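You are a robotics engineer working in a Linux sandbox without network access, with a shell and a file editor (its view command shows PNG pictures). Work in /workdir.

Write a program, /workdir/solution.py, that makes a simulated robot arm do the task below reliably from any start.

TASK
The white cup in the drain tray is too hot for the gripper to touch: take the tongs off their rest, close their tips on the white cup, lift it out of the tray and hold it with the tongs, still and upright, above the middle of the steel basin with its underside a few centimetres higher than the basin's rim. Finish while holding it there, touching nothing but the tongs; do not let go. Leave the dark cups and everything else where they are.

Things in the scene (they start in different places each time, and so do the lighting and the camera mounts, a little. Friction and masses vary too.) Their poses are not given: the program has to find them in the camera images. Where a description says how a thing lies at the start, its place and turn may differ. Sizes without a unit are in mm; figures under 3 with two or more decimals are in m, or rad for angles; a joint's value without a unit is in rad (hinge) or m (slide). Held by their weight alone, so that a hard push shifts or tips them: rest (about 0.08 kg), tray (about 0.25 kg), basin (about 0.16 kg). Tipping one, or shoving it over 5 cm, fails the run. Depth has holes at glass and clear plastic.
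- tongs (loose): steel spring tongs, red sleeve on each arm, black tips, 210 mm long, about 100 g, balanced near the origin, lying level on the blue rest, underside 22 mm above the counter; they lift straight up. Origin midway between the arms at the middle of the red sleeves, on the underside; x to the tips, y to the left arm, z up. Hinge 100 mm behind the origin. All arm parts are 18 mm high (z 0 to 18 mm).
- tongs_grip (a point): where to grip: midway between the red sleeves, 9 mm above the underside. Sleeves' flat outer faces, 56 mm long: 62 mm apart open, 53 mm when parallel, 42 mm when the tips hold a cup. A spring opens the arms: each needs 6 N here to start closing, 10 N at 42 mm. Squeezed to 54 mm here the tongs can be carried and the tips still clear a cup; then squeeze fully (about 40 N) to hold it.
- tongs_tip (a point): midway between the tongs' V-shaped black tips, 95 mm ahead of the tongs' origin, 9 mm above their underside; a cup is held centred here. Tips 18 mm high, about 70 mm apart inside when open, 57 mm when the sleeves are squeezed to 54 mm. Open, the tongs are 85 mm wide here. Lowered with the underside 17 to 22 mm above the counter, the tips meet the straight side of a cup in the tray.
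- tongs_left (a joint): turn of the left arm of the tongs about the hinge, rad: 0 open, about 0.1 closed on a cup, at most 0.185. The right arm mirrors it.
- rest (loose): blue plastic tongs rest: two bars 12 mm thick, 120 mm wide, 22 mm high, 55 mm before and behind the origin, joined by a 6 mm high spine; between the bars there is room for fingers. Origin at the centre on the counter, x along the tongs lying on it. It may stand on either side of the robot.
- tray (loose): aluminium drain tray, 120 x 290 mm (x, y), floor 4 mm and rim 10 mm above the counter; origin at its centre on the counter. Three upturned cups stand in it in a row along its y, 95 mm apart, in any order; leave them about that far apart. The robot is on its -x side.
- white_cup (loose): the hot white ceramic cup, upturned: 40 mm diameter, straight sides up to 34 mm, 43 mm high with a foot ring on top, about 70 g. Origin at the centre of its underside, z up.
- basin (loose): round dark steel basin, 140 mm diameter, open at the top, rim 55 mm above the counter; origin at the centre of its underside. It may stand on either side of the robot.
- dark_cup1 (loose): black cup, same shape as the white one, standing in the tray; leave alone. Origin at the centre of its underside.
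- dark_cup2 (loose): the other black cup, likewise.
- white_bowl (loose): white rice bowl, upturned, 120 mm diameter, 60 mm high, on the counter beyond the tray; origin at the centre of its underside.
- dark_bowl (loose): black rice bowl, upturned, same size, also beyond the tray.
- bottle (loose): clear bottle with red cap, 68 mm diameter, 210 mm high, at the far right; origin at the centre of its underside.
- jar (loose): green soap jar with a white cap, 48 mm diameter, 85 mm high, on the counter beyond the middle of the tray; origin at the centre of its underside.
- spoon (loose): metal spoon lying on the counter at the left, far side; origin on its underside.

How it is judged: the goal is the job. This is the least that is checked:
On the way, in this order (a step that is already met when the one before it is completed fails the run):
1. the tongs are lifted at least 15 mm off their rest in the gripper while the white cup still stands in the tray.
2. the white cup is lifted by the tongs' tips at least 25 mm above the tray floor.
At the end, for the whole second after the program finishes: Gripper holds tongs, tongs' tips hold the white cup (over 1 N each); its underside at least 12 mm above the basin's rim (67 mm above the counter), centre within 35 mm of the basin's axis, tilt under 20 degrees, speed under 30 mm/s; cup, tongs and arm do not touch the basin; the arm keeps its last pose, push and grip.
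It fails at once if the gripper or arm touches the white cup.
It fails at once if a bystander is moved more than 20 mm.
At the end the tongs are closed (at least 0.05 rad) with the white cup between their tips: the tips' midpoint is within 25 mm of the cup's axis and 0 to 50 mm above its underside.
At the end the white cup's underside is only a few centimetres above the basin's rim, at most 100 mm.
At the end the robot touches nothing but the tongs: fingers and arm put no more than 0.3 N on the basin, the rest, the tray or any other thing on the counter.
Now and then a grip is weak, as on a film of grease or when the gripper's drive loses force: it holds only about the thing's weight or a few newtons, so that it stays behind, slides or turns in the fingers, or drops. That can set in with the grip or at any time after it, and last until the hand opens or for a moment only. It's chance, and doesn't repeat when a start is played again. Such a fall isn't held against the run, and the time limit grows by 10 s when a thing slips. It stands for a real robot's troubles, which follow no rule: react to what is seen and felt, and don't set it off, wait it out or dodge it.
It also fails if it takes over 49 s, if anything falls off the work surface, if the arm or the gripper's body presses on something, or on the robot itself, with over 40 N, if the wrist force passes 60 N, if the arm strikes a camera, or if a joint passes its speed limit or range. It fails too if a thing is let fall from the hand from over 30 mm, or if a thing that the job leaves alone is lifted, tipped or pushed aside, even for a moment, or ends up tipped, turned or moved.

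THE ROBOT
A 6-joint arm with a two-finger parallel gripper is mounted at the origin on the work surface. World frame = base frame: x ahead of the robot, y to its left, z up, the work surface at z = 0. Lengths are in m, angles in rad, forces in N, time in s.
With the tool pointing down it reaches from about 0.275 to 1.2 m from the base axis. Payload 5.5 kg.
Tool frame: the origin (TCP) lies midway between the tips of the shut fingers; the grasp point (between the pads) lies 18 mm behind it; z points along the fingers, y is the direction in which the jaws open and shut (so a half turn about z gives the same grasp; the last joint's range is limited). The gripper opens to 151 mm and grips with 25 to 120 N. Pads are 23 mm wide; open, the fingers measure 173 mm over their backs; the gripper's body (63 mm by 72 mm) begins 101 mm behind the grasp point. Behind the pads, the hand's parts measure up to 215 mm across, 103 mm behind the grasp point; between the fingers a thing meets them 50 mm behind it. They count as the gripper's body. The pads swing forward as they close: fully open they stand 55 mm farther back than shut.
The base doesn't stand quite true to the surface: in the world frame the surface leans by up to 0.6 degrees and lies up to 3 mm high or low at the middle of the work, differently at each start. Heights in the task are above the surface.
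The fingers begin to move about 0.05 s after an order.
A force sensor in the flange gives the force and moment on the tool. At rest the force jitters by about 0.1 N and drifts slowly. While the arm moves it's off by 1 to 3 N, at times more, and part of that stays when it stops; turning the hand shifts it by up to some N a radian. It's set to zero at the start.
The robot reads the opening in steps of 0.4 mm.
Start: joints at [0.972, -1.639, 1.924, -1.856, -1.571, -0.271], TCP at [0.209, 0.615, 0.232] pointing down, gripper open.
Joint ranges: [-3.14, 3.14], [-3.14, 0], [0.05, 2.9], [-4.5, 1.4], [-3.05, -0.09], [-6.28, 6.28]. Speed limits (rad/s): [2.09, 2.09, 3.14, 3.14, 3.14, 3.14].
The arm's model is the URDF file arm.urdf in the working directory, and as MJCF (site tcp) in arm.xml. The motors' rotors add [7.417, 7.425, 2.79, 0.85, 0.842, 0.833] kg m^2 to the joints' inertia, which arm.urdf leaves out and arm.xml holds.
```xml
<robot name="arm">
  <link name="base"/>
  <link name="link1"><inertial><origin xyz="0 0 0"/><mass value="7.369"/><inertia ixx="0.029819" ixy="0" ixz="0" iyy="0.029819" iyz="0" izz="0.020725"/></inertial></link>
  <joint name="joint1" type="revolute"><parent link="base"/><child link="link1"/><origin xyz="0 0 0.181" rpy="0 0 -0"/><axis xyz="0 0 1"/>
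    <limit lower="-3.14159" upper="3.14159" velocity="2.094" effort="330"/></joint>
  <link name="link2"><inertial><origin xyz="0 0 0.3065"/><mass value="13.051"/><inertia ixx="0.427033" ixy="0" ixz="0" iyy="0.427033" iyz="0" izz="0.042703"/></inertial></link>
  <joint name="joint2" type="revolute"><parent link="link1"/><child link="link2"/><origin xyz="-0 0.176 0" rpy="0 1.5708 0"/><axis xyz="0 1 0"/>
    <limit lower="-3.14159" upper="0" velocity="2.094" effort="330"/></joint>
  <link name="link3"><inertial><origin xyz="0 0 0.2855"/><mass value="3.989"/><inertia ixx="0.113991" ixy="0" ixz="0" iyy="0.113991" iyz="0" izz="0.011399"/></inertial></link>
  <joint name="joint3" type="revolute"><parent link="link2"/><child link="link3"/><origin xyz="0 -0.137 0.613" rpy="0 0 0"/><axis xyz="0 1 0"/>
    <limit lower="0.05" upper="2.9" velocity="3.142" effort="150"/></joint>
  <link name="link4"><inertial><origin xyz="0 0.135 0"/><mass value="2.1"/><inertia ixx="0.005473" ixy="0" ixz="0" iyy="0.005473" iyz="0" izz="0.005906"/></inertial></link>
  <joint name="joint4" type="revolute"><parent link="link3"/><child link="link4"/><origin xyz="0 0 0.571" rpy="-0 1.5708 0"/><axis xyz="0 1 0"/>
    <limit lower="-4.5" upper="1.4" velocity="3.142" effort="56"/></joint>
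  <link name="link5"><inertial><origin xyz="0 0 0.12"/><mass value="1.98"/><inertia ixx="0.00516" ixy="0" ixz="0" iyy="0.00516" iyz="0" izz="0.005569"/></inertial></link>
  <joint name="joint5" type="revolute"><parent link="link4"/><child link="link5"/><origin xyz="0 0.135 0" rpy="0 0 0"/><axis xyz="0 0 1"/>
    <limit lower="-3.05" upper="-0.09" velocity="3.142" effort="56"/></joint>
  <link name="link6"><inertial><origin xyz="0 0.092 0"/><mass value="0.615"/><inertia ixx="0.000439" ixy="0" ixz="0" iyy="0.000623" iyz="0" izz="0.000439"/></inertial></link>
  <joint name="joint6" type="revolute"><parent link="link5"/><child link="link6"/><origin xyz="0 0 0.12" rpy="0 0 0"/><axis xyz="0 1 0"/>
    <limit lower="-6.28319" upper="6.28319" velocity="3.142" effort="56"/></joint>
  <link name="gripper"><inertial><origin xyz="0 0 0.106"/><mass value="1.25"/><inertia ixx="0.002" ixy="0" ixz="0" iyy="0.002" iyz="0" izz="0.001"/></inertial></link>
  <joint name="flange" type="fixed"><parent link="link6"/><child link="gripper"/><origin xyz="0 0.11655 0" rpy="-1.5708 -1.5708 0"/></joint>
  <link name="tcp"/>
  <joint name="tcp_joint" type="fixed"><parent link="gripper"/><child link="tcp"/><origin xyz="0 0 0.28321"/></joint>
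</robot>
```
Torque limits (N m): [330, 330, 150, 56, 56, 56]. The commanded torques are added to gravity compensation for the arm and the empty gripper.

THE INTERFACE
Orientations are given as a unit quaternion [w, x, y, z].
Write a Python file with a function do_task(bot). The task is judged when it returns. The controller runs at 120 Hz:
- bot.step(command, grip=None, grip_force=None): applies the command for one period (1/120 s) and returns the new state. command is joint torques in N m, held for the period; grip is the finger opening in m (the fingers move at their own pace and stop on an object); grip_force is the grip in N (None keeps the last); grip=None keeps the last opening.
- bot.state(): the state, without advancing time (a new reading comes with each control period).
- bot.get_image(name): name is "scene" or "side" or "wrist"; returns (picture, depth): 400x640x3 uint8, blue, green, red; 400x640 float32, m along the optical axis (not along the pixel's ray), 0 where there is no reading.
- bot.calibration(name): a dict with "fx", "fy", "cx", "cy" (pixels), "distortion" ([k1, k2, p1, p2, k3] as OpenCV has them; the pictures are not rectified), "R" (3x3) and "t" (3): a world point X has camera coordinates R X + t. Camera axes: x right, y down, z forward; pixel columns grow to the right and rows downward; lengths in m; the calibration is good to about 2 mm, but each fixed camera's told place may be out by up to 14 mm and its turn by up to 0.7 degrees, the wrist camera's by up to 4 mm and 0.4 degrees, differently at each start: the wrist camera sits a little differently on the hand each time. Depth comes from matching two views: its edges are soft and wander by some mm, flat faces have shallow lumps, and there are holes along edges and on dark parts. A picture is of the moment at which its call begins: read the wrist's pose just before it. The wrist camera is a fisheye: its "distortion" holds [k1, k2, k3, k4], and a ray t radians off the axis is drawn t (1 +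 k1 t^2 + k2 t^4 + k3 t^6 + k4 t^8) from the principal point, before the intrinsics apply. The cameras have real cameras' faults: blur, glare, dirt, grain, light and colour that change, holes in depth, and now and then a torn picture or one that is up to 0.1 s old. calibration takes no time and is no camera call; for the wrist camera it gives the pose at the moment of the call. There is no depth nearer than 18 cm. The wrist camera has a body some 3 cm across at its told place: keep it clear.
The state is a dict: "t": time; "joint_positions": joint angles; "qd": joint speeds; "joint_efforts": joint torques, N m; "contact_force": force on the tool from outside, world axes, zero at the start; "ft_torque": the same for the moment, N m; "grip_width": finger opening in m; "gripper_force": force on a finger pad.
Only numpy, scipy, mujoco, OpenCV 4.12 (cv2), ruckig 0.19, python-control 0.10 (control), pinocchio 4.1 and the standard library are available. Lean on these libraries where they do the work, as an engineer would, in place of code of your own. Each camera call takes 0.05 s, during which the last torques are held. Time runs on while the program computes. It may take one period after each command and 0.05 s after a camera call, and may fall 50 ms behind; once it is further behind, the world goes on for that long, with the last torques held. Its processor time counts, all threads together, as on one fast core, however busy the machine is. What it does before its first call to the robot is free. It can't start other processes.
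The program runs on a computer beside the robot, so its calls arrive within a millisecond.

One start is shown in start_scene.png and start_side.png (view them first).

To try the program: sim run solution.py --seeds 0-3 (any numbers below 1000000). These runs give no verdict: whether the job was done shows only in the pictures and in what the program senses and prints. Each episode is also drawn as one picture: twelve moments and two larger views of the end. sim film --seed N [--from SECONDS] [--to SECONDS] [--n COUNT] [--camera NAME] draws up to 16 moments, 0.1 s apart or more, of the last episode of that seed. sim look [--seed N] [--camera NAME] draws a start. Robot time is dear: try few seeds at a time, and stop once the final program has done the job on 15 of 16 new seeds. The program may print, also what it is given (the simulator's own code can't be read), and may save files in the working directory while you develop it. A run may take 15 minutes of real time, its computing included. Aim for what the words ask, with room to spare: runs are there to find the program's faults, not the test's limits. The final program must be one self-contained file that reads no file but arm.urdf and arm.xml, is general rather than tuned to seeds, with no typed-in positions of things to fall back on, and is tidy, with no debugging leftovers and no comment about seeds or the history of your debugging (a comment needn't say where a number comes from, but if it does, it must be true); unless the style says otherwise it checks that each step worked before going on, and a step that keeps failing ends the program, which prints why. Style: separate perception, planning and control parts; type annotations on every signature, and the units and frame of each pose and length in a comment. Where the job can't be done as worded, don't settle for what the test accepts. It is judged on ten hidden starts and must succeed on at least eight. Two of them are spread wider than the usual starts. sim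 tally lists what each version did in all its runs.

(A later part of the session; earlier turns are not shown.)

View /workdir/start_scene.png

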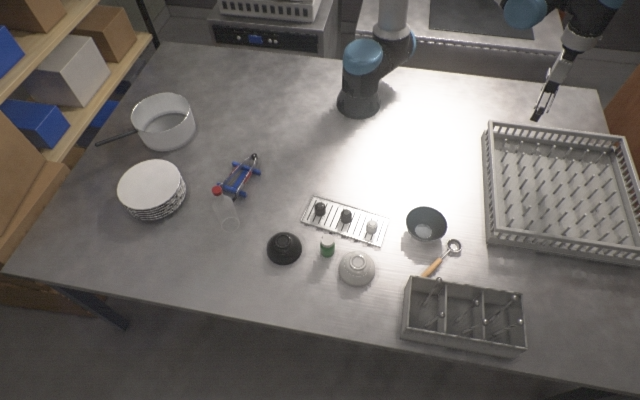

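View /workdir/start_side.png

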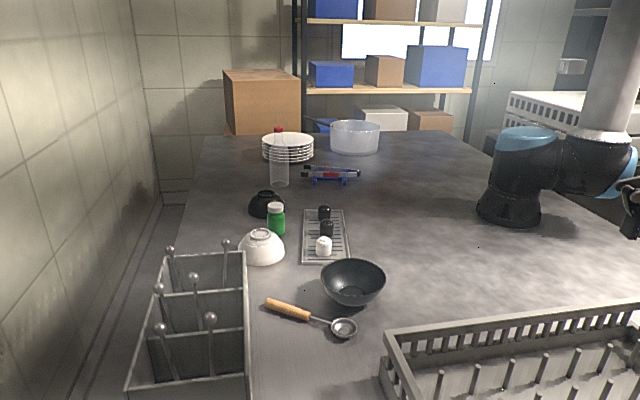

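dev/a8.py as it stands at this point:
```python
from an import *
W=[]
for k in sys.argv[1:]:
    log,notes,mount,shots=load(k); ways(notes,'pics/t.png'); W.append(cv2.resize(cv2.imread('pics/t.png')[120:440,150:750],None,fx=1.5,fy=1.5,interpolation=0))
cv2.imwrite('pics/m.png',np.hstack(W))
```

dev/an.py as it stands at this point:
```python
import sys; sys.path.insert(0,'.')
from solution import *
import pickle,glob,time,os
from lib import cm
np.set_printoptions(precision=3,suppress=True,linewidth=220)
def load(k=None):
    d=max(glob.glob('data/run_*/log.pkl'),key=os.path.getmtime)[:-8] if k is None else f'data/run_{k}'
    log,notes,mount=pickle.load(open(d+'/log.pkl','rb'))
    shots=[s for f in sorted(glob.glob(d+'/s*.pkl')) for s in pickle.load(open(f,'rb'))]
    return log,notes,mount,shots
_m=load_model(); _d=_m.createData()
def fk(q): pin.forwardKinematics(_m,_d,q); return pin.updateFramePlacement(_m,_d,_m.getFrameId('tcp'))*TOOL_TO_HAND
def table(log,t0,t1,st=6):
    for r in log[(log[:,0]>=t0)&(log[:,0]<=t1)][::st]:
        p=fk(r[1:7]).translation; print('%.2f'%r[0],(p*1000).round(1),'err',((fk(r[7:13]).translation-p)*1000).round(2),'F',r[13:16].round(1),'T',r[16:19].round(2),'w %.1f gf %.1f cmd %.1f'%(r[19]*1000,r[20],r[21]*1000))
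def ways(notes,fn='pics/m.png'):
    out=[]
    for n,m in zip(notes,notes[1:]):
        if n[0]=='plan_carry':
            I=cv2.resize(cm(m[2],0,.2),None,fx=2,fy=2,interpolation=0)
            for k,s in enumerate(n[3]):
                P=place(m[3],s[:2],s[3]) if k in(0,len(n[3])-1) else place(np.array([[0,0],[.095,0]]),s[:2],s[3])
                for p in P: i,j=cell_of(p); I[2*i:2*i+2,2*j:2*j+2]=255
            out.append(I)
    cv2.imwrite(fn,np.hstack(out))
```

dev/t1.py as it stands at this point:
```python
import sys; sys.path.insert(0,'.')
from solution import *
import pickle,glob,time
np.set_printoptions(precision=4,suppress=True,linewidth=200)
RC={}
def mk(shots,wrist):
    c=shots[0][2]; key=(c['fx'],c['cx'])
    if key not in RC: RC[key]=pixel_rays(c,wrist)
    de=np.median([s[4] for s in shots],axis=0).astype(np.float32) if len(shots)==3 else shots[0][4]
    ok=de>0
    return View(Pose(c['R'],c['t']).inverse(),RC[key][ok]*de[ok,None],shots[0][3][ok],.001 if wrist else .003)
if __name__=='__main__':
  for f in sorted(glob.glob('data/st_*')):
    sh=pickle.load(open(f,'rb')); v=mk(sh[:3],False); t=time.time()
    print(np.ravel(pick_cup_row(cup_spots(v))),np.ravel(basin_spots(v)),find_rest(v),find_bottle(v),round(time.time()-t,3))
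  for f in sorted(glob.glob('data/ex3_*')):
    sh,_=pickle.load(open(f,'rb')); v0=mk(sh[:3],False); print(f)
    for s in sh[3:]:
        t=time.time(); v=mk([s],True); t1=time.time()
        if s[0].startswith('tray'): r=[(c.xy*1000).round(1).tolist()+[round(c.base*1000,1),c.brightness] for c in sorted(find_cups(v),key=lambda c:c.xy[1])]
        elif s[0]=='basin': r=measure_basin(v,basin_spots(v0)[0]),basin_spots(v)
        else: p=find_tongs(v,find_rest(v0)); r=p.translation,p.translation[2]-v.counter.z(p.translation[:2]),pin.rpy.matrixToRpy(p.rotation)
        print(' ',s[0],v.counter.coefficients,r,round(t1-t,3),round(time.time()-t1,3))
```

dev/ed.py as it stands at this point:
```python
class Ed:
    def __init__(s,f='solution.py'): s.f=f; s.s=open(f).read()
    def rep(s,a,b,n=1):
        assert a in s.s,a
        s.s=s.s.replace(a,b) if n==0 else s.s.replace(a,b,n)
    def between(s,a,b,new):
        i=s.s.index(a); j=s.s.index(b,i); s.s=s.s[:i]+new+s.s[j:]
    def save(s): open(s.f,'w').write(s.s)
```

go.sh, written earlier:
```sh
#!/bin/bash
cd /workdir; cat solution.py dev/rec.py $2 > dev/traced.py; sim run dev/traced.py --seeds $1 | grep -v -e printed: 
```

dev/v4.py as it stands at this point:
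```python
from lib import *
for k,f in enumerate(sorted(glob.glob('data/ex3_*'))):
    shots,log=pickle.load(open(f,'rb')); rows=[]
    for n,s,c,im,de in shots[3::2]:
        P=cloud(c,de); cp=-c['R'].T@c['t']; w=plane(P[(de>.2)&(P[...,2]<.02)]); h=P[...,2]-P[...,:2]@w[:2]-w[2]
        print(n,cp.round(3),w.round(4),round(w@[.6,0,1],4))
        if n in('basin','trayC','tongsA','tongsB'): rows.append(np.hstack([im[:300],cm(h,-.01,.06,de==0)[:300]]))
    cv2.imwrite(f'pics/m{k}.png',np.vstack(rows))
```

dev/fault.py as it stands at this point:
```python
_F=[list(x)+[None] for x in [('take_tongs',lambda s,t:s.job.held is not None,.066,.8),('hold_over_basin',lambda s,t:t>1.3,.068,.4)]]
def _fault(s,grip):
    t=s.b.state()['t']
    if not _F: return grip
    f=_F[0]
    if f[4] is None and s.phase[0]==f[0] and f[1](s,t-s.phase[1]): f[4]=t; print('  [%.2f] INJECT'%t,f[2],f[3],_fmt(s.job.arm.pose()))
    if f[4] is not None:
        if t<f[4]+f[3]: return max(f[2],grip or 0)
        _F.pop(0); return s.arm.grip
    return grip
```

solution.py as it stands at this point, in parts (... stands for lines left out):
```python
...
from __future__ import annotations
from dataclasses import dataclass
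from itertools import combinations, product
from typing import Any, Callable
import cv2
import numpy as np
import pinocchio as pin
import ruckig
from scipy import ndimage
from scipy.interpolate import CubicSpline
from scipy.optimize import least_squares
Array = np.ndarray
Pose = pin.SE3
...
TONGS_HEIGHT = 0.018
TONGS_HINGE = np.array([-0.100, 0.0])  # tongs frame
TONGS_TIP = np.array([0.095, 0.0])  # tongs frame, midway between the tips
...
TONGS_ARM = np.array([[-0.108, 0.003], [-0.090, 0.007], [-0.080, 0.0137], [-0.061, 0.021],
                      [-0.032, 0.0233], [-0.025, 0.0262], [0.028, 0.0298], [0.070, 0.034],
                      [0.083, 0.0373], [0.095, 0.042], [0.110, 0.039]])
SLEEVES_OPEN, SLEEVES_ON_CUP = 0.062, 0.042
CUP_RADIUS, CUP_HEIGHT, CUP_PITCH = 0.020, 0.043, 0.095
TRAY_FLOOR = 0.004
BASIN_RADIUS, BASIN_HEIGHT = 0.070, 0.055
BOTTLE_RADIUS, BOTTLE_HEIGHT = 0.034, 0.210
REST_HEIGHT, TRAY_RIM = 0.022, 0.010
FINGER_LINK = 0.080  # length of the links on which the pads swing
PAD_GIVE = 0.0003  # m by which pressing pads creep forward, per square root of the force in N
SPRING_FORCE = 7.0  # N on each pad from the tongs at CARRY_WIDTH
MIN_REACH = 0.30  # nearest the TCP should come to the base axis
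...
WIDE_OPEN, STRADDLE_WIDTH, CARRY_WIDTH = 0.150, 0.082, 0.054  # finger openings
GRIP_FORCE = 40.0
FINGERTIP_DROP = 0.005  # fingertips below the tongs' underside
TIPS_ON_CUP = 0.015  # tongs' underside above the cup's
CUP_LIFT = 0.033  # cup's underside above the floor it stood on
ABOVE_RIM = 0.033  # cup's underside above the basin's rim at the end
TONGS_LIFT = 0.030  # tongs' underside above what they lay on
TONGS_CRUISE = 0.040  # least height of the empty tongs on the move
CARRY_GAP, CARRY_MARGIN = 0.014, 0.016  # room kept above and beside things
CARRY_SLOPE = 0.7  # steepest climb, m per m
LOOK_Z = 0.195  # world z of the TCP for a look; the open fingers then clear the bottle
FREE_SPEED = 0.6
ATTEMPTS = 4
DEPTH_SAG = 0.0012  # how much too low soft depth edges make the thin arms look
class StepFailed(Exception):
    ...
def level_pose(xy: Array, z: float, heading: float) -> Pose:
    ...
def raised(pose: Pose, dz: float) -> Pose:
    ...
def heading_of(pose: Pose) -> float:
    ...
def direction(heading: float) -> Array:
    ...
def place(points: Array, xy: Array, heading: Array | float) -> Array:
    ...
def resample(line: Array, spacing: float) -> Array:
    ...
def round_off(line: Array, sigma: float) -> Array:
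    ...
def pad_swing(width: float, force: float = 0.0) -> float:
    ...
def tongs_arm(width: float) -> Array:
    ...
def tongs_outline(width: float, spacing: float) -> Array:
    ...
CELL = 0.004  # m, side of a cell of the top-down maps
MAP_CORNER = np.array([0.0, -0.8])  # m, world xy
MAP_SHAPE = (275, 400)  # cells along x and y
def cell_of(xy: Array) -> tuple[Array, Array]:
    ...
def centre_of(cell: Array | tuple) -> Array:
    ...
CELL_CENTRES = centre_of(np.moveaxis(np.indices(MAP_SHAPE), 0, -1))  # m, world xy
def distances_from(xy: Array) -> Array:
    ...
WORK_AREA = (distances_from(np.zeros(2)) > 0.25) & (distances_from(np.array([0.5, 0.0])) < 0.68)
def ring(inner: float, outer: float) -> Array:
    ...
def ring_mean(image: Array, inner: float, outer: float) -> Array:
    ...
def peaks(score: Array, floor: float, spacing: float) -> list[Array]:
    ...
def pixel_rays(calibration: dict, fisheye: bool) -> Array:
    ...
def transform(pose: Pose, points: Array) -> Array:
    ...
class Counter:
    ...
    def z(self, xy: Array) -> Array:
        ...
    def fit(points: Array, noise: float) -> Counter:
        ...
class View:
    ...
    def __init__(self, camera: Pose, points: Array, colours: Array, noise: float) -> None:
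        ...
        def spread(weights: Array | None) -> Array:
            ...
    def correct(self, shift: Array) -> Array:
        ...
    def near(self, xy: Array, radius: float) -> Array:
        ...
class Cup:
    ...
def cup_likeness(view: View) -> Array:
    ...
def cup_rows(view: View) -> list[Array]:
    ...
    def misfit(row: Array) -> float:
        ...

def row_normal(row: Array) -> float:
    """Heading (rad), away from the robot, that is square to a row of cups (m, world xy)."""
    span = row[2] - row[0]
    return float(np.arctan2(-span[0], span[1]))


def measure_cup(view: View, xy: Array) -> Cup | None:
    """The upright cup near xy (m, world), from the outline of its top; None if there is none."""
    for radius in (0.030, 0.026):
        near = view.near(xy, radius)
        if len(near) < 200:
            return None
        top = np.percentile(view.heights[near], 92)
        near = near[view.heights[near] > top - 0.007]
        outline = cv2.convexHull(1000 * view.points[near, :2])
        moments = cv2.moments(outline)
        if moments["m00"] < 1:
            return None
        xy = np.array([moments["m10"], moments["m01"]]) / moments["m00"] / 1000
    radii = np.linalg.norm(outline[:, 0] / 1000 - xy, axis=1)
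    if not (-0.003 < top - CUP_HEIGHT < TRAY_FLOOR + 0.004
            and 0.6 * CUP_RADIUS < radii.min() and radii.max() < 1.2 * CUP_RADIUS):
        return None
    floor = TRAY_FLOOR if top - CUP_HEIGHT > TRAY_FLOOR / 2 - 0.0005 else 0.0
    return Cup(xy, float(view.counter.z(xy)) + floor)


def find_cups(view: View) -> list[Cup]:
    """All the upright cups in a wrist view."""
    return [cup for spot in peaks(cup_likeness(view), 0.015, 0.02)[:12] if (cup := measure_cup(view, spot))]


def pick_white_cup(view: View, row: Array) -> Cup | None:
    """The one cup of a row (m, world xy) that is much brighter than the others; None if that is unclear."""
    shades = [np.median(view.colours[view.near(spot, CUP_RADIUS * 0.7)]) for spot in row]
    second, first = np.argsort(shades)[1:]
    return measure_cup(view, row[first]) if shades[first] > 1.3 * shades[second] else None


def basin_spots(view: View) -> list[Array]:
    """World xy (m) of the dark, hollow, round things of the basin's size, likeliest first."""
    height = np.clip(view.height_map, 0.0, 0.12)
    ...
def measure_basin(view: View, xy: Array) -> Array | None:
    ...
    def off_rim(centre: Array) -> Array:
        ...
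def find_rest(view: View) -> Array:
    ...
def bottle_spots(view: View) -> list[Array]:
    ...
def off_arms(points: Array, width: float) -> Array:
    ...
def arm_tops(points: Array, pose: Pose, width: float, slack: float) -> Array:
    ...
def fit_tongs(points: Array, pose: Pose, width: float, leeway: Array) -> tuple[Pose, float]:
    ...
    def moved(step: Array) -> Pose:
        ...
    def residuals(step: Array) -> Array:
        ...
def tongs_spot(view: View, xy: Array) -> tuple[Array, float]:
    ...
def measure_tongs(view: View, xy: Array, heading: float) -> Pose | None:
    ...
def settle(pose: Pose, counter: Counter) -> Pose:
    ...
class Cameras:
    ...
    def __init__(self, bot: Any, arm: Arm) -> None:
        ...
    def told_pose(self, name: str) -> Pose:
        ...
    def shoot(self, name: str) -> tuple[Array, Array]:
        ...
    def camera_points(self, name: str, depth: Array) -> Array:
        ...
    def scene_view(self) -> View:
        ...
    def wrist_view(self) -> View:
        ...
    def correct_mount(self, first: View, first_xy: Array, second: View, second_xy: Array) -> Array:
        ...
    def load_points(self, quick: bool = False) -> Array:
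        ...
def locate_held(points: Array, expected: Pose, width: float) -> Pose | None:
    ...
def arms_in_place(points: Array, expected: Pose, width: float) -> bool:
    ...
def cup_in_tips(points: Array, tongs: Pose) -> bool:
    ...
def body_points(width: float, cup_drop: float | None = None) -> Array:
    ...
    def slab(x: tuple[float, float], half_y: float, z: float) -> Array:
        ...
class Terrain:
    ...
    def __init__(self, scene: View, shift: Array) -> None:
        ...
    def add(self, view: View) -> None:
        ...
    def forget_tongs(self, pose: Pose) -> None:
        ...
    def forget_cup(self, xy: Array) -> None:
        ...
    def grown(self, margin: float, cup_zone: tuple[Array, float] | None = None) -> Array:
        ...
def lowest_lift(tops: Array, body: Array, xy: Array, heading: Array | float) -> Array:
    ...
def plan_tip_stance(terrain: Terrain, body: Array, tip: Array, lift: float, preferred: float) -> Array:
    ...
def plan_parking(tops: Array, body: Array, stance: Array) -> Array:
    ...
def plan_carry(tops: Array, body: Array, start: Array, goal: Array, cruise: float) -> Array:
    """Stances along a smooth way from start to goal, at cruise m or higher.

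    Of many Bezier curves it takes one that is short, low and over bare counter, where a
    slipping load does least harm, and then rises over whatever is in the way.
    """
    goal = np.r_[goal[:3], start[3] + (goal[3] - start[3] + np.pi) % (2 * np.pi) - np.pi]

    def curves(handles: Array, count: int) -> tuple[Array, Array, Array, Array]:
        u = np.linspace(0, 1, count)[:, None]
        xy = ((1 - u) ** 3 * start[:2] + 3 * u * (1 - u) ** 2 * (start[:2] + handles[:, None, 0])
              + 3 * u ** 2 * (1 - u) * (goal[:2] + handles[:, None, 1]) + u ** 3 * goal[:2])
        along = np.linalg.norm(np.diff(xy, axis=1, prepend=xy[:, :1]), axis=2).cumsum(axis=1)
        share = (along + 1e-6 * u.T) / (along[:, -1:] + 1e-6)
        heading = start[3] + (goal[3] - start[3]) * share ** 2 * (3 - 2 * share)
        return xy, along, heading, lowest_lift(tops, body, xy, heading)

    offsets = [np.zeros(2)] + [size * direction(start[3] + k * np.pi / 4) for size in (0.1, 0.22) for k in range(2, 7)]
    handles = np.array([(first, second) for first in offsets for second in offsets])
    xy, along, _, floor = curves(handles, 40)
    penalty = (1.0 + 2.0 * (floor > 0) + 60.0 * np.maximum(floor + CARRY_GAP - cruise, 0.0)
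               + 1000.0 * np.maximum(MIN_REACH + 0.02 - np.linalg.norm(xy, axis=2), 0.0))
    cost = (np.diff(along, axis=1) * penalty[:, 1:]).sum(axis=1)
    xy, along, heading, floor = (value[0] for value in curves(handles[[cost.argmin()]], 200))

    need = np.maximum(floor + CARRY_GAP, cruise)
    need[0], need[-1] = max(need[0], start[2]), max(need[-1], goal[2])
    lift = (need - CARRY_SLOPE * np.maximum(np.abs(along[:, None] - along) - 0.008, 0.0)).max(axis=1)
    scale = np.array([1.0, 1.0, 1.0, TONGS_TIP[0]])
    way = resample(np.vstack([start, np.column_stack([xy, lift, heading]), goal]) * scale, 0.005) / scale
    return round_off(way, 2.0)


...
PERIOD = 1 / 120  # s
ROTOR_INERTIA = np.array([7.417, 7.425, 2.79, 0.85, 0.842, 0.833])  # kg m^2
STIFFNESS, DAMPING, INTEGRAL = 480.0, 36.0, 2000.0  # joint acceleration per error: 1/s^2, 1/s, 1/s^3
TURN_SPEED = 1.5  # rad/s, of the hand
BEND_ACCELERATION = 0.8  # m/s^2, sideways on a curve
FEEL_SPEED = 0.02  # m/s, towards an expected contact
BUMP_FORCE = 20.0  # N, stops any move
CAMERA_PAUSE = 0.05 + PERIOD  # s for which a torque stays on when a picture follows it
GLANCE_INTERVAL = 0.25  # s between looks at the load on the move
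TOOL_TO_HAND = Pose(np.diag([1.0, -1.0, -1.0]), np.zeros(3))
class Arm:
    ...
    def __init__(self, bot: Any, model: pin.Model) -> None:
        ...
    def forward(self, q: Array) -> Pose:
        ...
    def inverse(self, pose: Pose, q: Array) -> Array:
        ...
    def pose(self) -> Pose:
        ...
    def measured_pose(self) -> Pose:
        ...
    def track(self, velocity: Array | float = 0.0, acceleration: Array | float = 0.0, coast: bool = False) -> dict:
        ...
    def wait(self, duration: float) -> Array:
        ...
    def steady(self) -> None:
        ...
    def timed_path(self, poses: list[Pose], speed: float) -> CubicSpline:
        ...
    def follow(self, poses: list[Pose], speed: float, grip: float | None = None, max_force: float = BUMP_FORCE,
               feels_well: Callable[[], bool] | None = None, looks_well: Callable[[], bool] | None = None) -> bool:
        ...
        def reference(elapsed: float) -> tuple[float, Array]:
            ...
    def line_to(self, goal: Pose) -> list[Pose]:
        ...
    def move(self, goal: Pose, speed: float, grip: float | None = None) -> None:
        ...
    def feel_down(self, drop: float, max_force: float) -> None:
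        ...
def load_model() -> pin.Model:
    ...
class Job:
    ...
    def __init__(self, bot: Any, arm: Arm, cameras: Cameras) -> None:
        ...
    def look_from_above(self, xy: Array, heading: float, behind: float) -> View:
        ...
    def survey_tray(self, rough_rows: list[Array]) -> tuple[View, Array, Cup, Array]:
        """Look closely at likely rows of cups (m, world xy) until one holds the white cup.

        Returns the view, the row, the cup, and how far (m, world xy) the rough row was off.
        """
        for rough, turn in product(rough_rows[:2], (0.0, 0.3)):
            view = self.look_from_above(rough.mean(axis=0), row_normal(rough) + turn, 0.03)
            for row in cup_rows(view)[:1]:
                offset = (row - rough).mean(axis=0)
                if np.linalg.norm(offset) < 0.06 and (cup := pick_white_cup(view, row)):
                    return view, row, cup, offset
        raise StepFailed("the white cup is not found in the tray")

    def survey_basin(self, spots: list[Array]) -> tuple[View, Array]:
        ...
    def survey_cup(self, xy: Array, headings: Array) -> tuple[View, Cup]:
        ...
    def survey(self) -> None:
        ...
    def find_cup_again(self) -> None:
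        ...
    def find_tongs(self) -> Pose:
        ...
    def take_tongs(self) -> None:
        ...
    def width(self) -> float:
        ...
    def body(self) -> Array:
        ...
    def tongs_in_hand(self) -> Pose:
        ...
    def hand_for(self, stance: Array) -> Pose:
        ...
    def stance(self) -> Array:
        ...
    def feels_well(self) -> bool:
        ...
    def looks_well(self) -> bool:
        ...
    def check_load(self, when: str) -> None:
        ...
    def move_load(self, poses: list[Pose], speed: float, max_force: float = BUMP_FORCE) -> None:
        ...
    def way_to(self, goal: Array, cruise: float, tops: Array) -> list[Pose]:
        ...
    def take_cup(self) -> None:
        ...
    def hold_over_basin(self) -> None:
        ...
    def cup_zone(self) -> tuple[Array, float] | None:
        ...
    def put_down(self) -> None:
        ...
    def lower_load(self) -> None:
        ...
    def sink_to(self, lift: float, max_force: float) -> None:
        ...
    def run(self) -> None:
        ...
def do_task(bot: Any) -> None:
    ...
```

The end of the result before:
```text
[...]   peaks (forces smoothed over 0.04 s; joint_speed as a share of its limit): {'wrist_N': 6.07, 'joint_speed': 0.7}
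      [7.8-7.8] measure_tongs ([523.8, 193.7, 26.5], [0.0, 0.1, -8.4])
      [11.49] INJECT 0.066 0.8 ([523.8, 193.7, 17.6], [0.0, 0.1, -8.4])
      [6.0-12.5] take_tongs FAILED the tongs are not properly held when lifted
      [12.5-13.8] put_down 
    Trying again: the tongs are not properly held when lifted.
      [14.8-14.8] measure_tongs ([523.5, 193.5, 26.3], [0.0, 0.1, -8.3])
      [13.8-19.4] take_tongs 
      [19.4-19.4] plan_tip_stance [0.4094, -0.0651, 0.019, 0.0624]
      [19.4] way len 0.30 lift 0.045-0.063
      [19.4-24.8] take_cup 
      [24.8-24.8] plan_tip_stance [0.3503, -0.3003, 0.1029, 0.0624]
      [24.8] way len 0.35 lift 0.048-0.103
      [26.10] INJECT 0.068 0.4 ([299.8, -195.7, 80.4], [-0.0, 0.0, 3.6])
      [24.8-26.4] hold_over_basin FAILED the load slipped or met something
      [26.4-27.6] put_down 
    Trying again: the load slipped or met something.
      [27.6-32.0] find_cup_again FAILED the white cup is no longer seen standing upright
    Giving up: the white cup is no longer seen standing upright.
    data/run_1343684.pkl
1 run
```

```bash
cd /workdir; ls -t pics | head -3; sim film --seed 16 --from 25.8 --to 27.3 --n 12 --camera wrist; python3 dev/a8.py 1343684;  python3 - <<'EOF'
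import sys; sys.path.insert(0,'dev')
from an import *
log,notes,mount,shots=load(1343684); ways(notes)
from t1 import mk
sh,_=pickle.load(open('data/ex3_2023462.pkl','rb'))
s=[s for s in sh if s[0]=='trayB'][0]; v=mk([s],True); print(cup_rows(v)[:2],[ (np.median(v.colours[v.near(p,.014)]),measure_cup(v,p)) for p in cup_rows(v)[0]])
EOF
```

```text
film_35_16.png
film_34_15.png
film_33_14.png
picture: /workdir/pics/part_2_16.png
[array([[ 0.586, -0.062],
       [ 0.654, -0.006],
       [ 0.702,  0.05 ]]), array([[ 0.654, -0.098],
       [ 0.654, -0.006],
       [ 0.646,  0.098]])] [(np.float64(47.0), None), (np.float64(21.0), Cup(xy=array([ 0.6544, -0.009 ]), base=0.0030394979263339214)), (np.float64(91.0), None)]
```

View /workdir/pics/part_2_16.png

View /workdir/pics/m.png

View /workdir/pics/film_35_16.png

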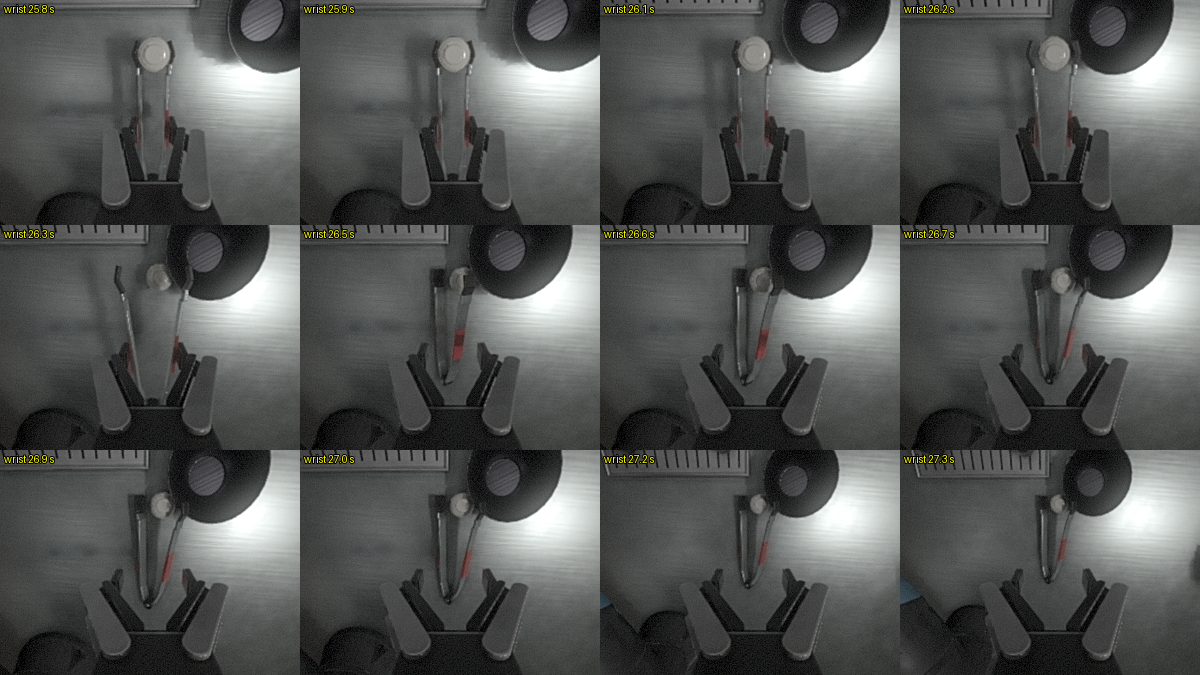

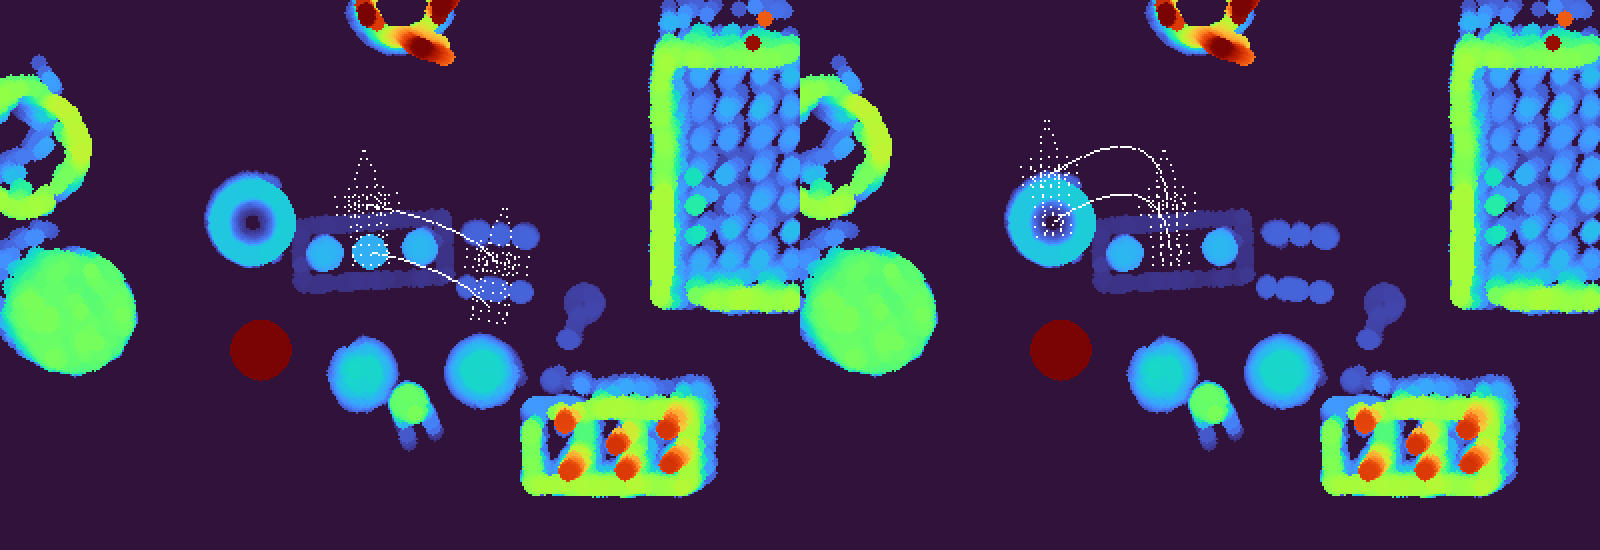

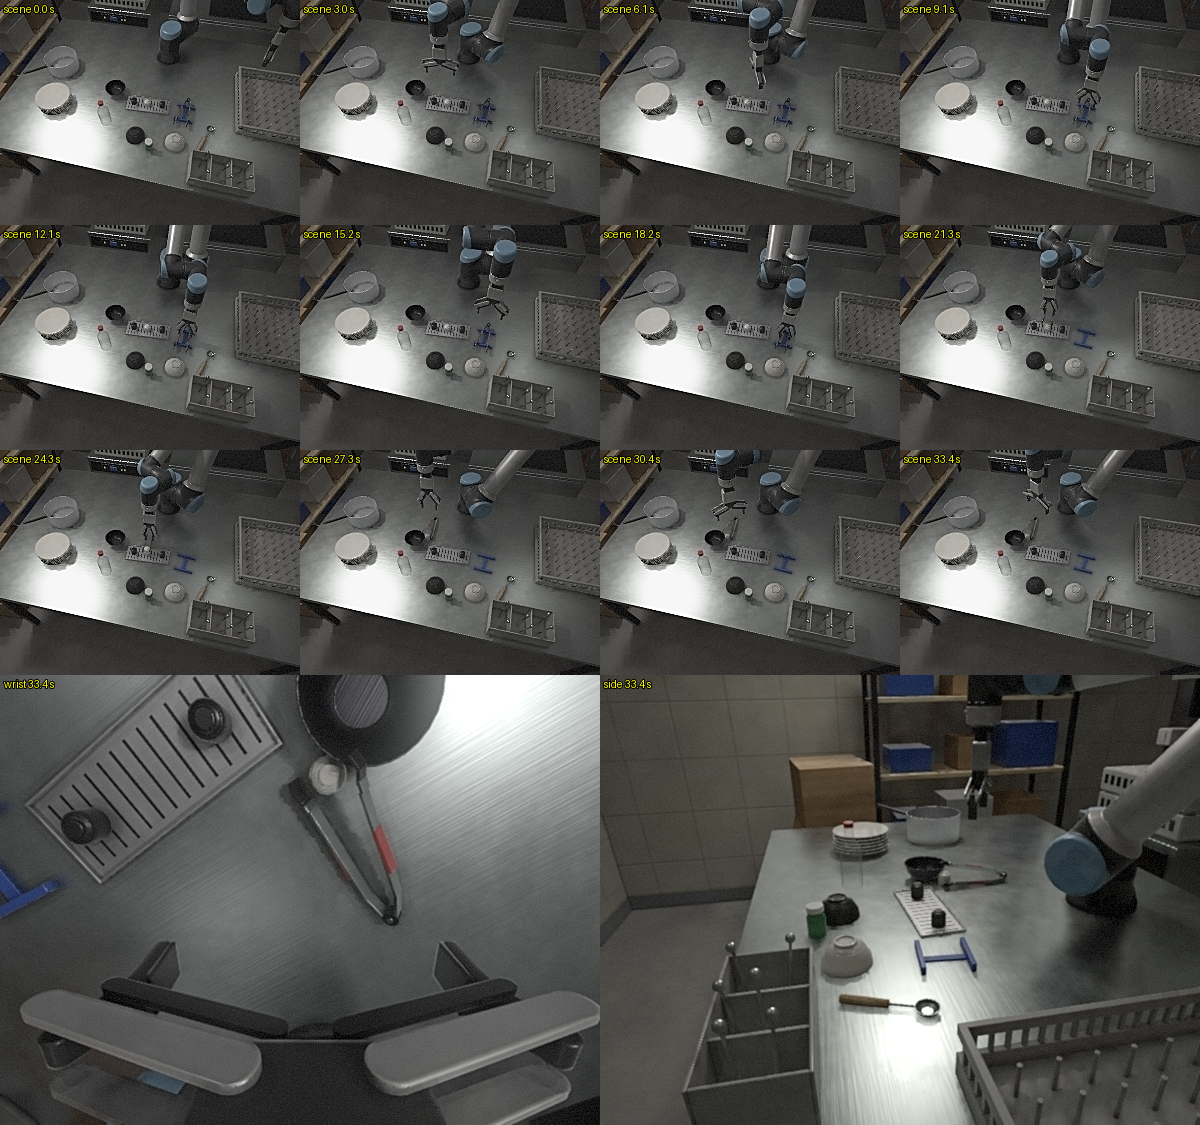

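```bash
cd /workdir; python3 - <<'EOF'
import sys; sys.path.insert(0,'dev')
from ed import Ed
e=Ed()
e.between("def measure_cup","def pick_white_cup",'''def measure_cup(view: View, xy: Array) -> Cup | None:
    """The upright cup within about 10 mm of xy (m, world), from the outline of its top; None if there is none."""
    near = view.near(xy, 2.5 * CUP_RADIUS)
    points, heights = view.points[near, :2], view.heights[near]
    for radius in (0.030, 0.024, 0.022, 0.021, 0.021):
        distance = np.linalg.norm(points - xy, axis=1)
        if np.count_nonzero(distance < 0.012) < 60:
            return None
        top = np.percentile(heights[distance < 0.012], 75)
        crown = (distance < radius) & (np.abs(heights - top) < 0.007)
        moments = cv2.moments(cv2.convexHull(1000 * points[crown])) if crown.sum() > 60 else {"m00": 0}
        if moments["m00"] < 1:
            return None
        xy = np.array([moments["m10"], moments["m01"]]) / moments["m00"] / 1000
    floor = top - CUP_HEIGHT
    wide_enough = np.sqrt(moments["m00"] / np.pi) / 1000 > 0.75 * CUP_RADIUS
    around = heights[(distance > CUP_RADIUS + 0.002) & (distance < CUP_RADIUS + 0.010)]
    stands_free = np.count_nonzero(around > top - 0.012) < 0.3 * len(around)
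    if not (-0.002 < floor < TRAY_FLOOR + 0.004 and wide_enough and stands_free):
        return None
    return Cup(xy, float(view.counter.z(xy)) + (TRAY_FLOOR if floor > TRAY_FLOOR / 2 else 0.0))


def find_cups(view: View) -> list[Cup]:
    """All the upright cups in a wrist view, even those that stand close by other things."""
    cup_high = (np.abs(view.height_map - CUP_HEIGHT) < 0.007).astype(np.float32)
    score = ring_mean(cup_high, 0.0, CUP_RADIUS - 0.003) - ring_mean(cup_high, CUP_RADIUS + 0.002, CUP_RADIUS + 0.010)
    return [cup for spot in peaks(score, 0.45, 0.02)[:8] if (cup := measure_cup(view, spot))]


''')
e.rep("for row in cup_rows(view)[:1]:","for row in cup_rows(view)[:3]:")
e.rep("60.0 * np.maximum(floor","120.0 * np.maximum(floor")
e.save()
EOF
cat > dev/t5.py <<'EOF'
from an import *
from t1 import mk
for f in sorted(glob.glob('data/ex3_*')):
    sh,_=pickle.load(open(f,'rb'))
    for s in sh[3::2]:
        if s[0][:4]=='tray':
            v=mk([s],True); t=time.time(); print(s[0],[(c.xy*1000).round(1).tolist()+[round((c.base-v.counter.z(c.xy))*1000)] for c in sorted(find_cups(v),key=lambda c:c.xy[1])],round(time.time()-t,3))
for k in (1343684,1289682,1541131):
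  log,notes,mount,shots=load(k)
  w=[s for s in shots if s[0]=='wrist' and s[1]['grip_width']>.14]
  for s in w[11::3]:
    v=mk([s],True); print(k,round(s[1]['t'],1),[(c.xy*1000).round(1).tolist()+[round((c.base-v.counter.z(c.xy))*1000)] for c in find_cups(v)])
log,notes,mount,shots=load(1343684); v=mk([[s for s in shots if s[0]=='wrist'][-7]],True); sp=tongs_spot(v,np.array([.3,-.21])); print(sp,measure_tongs(v,*sp))
EOF
python3 dev/t5.py
cat > dev/fault.py <<'EOF'
_st={'n':0}
_lw=Job.looks_well
def _lw2(s):
    r=_lw(s)
    return r and not (_st['n']==0 and _B.phase[0]=='hold_over_basin' and _B.state()['t']-_B.phase[1]>1.0)
Job.looks_well=_lw2
_pd=Job.put_down
def _pd2(s):
    if _st['n']==0:
        _st['n']=1; c=Pose(np.eye(3),np.array([0,0,.016]))
        s.arm.move(s.arm.pose()*c*Pose(pin.rpy.rpyToMatrix(0,.27,0),np.zeros(3))*c.inverse(),.1); print('  drooped')
    _pd(s)
Job.put_down=_pd2
EOF
F="grep -v -e survey -e drawn -e correct_m -e held.exp"; dev/go.sh 17 dev/fault.py | $F
```

```text
trayA [[653.9, -123.9, 4], [641.2, -31.2, 4], [624.0, 62.3, 4]] 0.014
trayB [[656.8, -125.5, 4], [656.8, -125.5, 4], [644.5, -32.3, 4], [626.5, 60.4, 4]] 0.023
trayC [[656.0, -124.8, 4], [656.0, -124.8, 4], [643.1, -30.6, 4], [625.7, 61.6, 4]] 0.018
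trayD [[656.3, -124.3, 4], [642.4, -30.6, 4], [625.3, 61.3, 4]] 0.02
trayA [[624.7, -141.8, 4], [645.2, -27.6, 4], [653.9, 44.6, 4]] 0.012
trayB [[626.3, -142.4, 4], [626.3, -142.4, 4], [646.9, -29.6, 4], [654.9, 43.2, 4]] 0.019
trayC [[626.4, -141.1, 4], [646.8, -28.8, 4], [654.8, 43.9, 4]] 0.015
trayD [[626.9, -141.2, 4], [646.4, -28.4, 4], [654.4, 44.5, 4]] 0.017
trayA [[667.6, -96.9, 4], [674.8, -15.6, 4], [688.7, 90.7, 4]] 0.013
trayB [[670.5, -98.9, 4], [678.5, -17.3, 4], [691.9, 88.0, 4]] 0.018
trayC [[669.2, -98.7, 4], [677.0, -15.6, 4], [690.7, 89.6, 4]] 0.019
trayD [[669.5, -97.9, 4], [676.7, -15.4, 4], [690.9, 89.6, 4]] 0.022
trayA [[653.4, -89.7, 4], [653.3, -3.2, 4], [653.3, -3.2, 4], [653.3, -3.2, 4], [655.9, 90.9, 4]] 0.022
trayB [[653.2, -95.1, 4], [654.2, -9.1, 4], [655.4, 85.4, 4]] 0.016
trayC [[653.9, -93.1, 4], [653.9, -93.1, 4], [653.9, -93.1, 4], [653.9, -93.1, 4], [654.9, -5.9, 4], [656.8, 87.9, 4]] 0.024
trayD [[654.5, -92.4, 4], [654.3, -5.4, 4], [656.9, 88.3, 4], [656.9, 88.3, 4]] 0.023
1343684 7.7 [[502.4, -56.4, 4], [502.4, -56.4, 4], [493.7, 43.1, 4]]
1343684 14.6 [[492.7, 43.6, 4], [502.7, -56.3, 4], [507.6, -144.6, 4]]
1343684 28.5 [[492.8, 41.0, 4]]
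1343684 30.0 [[505.7, -148.8, 4]]
1343684 31.8 [[493.8, 42.1, 4]]
1289682 8.2 []
1289682 19.0 [[674.5, -35.6, 4], [663.2, -223.9, 4], [660.9, -128.7, 4]]
1289682 20.2 [[674.1, -35.0, 4], [659.7, -129.3, 4], [662.4, -224.3, 4]]
1289682 31.3 [[659.2, -36.7, 4], [659.2, -36.7, 4], [662.9, -223.4, 4], [661.2, -129.1, 4]]
1289682 32.4 [[658.5, -36.1, 4], [659.6, -129.4, 4], [662.6, -224.3, 4]]
1541131 7.8 []
1541131 25.9 [[446.4, -79.0, 0], [395.3, -324.7, 4]]
1541131 27.2 []
(array([ 0.298, -0.222]), np.float64(-0.06981317007977318))   R =
   0.99431  0.0877682  -0.060367
-0.0450835   0.860162   0.508024
 0.0965138  -0.502412   0.859225
  p =  0.297043 -0.228683 0.0236633

seed 17: ran (41.69 s, 0.28 s of it while the program computed)
  peaks (forces smoothed over 0.04 s; joint_speed as a share of its limit): {'wrist_N': 13.07, 'joint_speed': 0.69}
      [7.9-8.0] measure_tongs ([528.2, -273.0, 25.8], [0.0, -0.1, -8.6])
      [6.0-12.6] take_tongs 
      [12.6-12.6] plan_tip_stance [0.4434, 0.0895, 0.019, -0.1364]
      [12.6] way len 0.52 lift 0.040-0.061
      [12.6-18.9] take_cup 
      [18.9-18.9] plan_tip_stance [0.3924, 0.333, 0.1036, -0.1364]
      [18.9] way len 0.35 lift 0.048-0.104
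      [18.9-20.4] hold_over_basin FAILED the load slipped or met something
      drooped
      [21.1-21.1] plan_parking [0.3427, 0.2247]
      [21.1] way len 0.04 lift 0.082-0.083
      [21.1-25.8] lower_load 
      [21.0-27.1] put_down 
    Trying again: the load slipped or met something.
      [27.1-28.2] find_cup_again 
      [29.4-29.4] measure_tongs ([342.6, 226.2, 7.3], [0.0, -0.1, -7.7])
      [28.2-34.0] take_tongs 
      [34.0-34.0] plan_tip_stance [0.3439, 0.2278, 0.015, -0.1346]
      [34.0] way len 0.04 lift 0.030-0.057
      [34.0-38.5] take_cup 
      [38.5-38.5] plan_tip_stance [0.3924, 0.3328, 0.1034, -0.1346]
      [38.5] way len 0.15 lift 0.048-0.103
      [38.5-40.2] hold_over_basin 
    data/run_1910972.pkl
1 run
```

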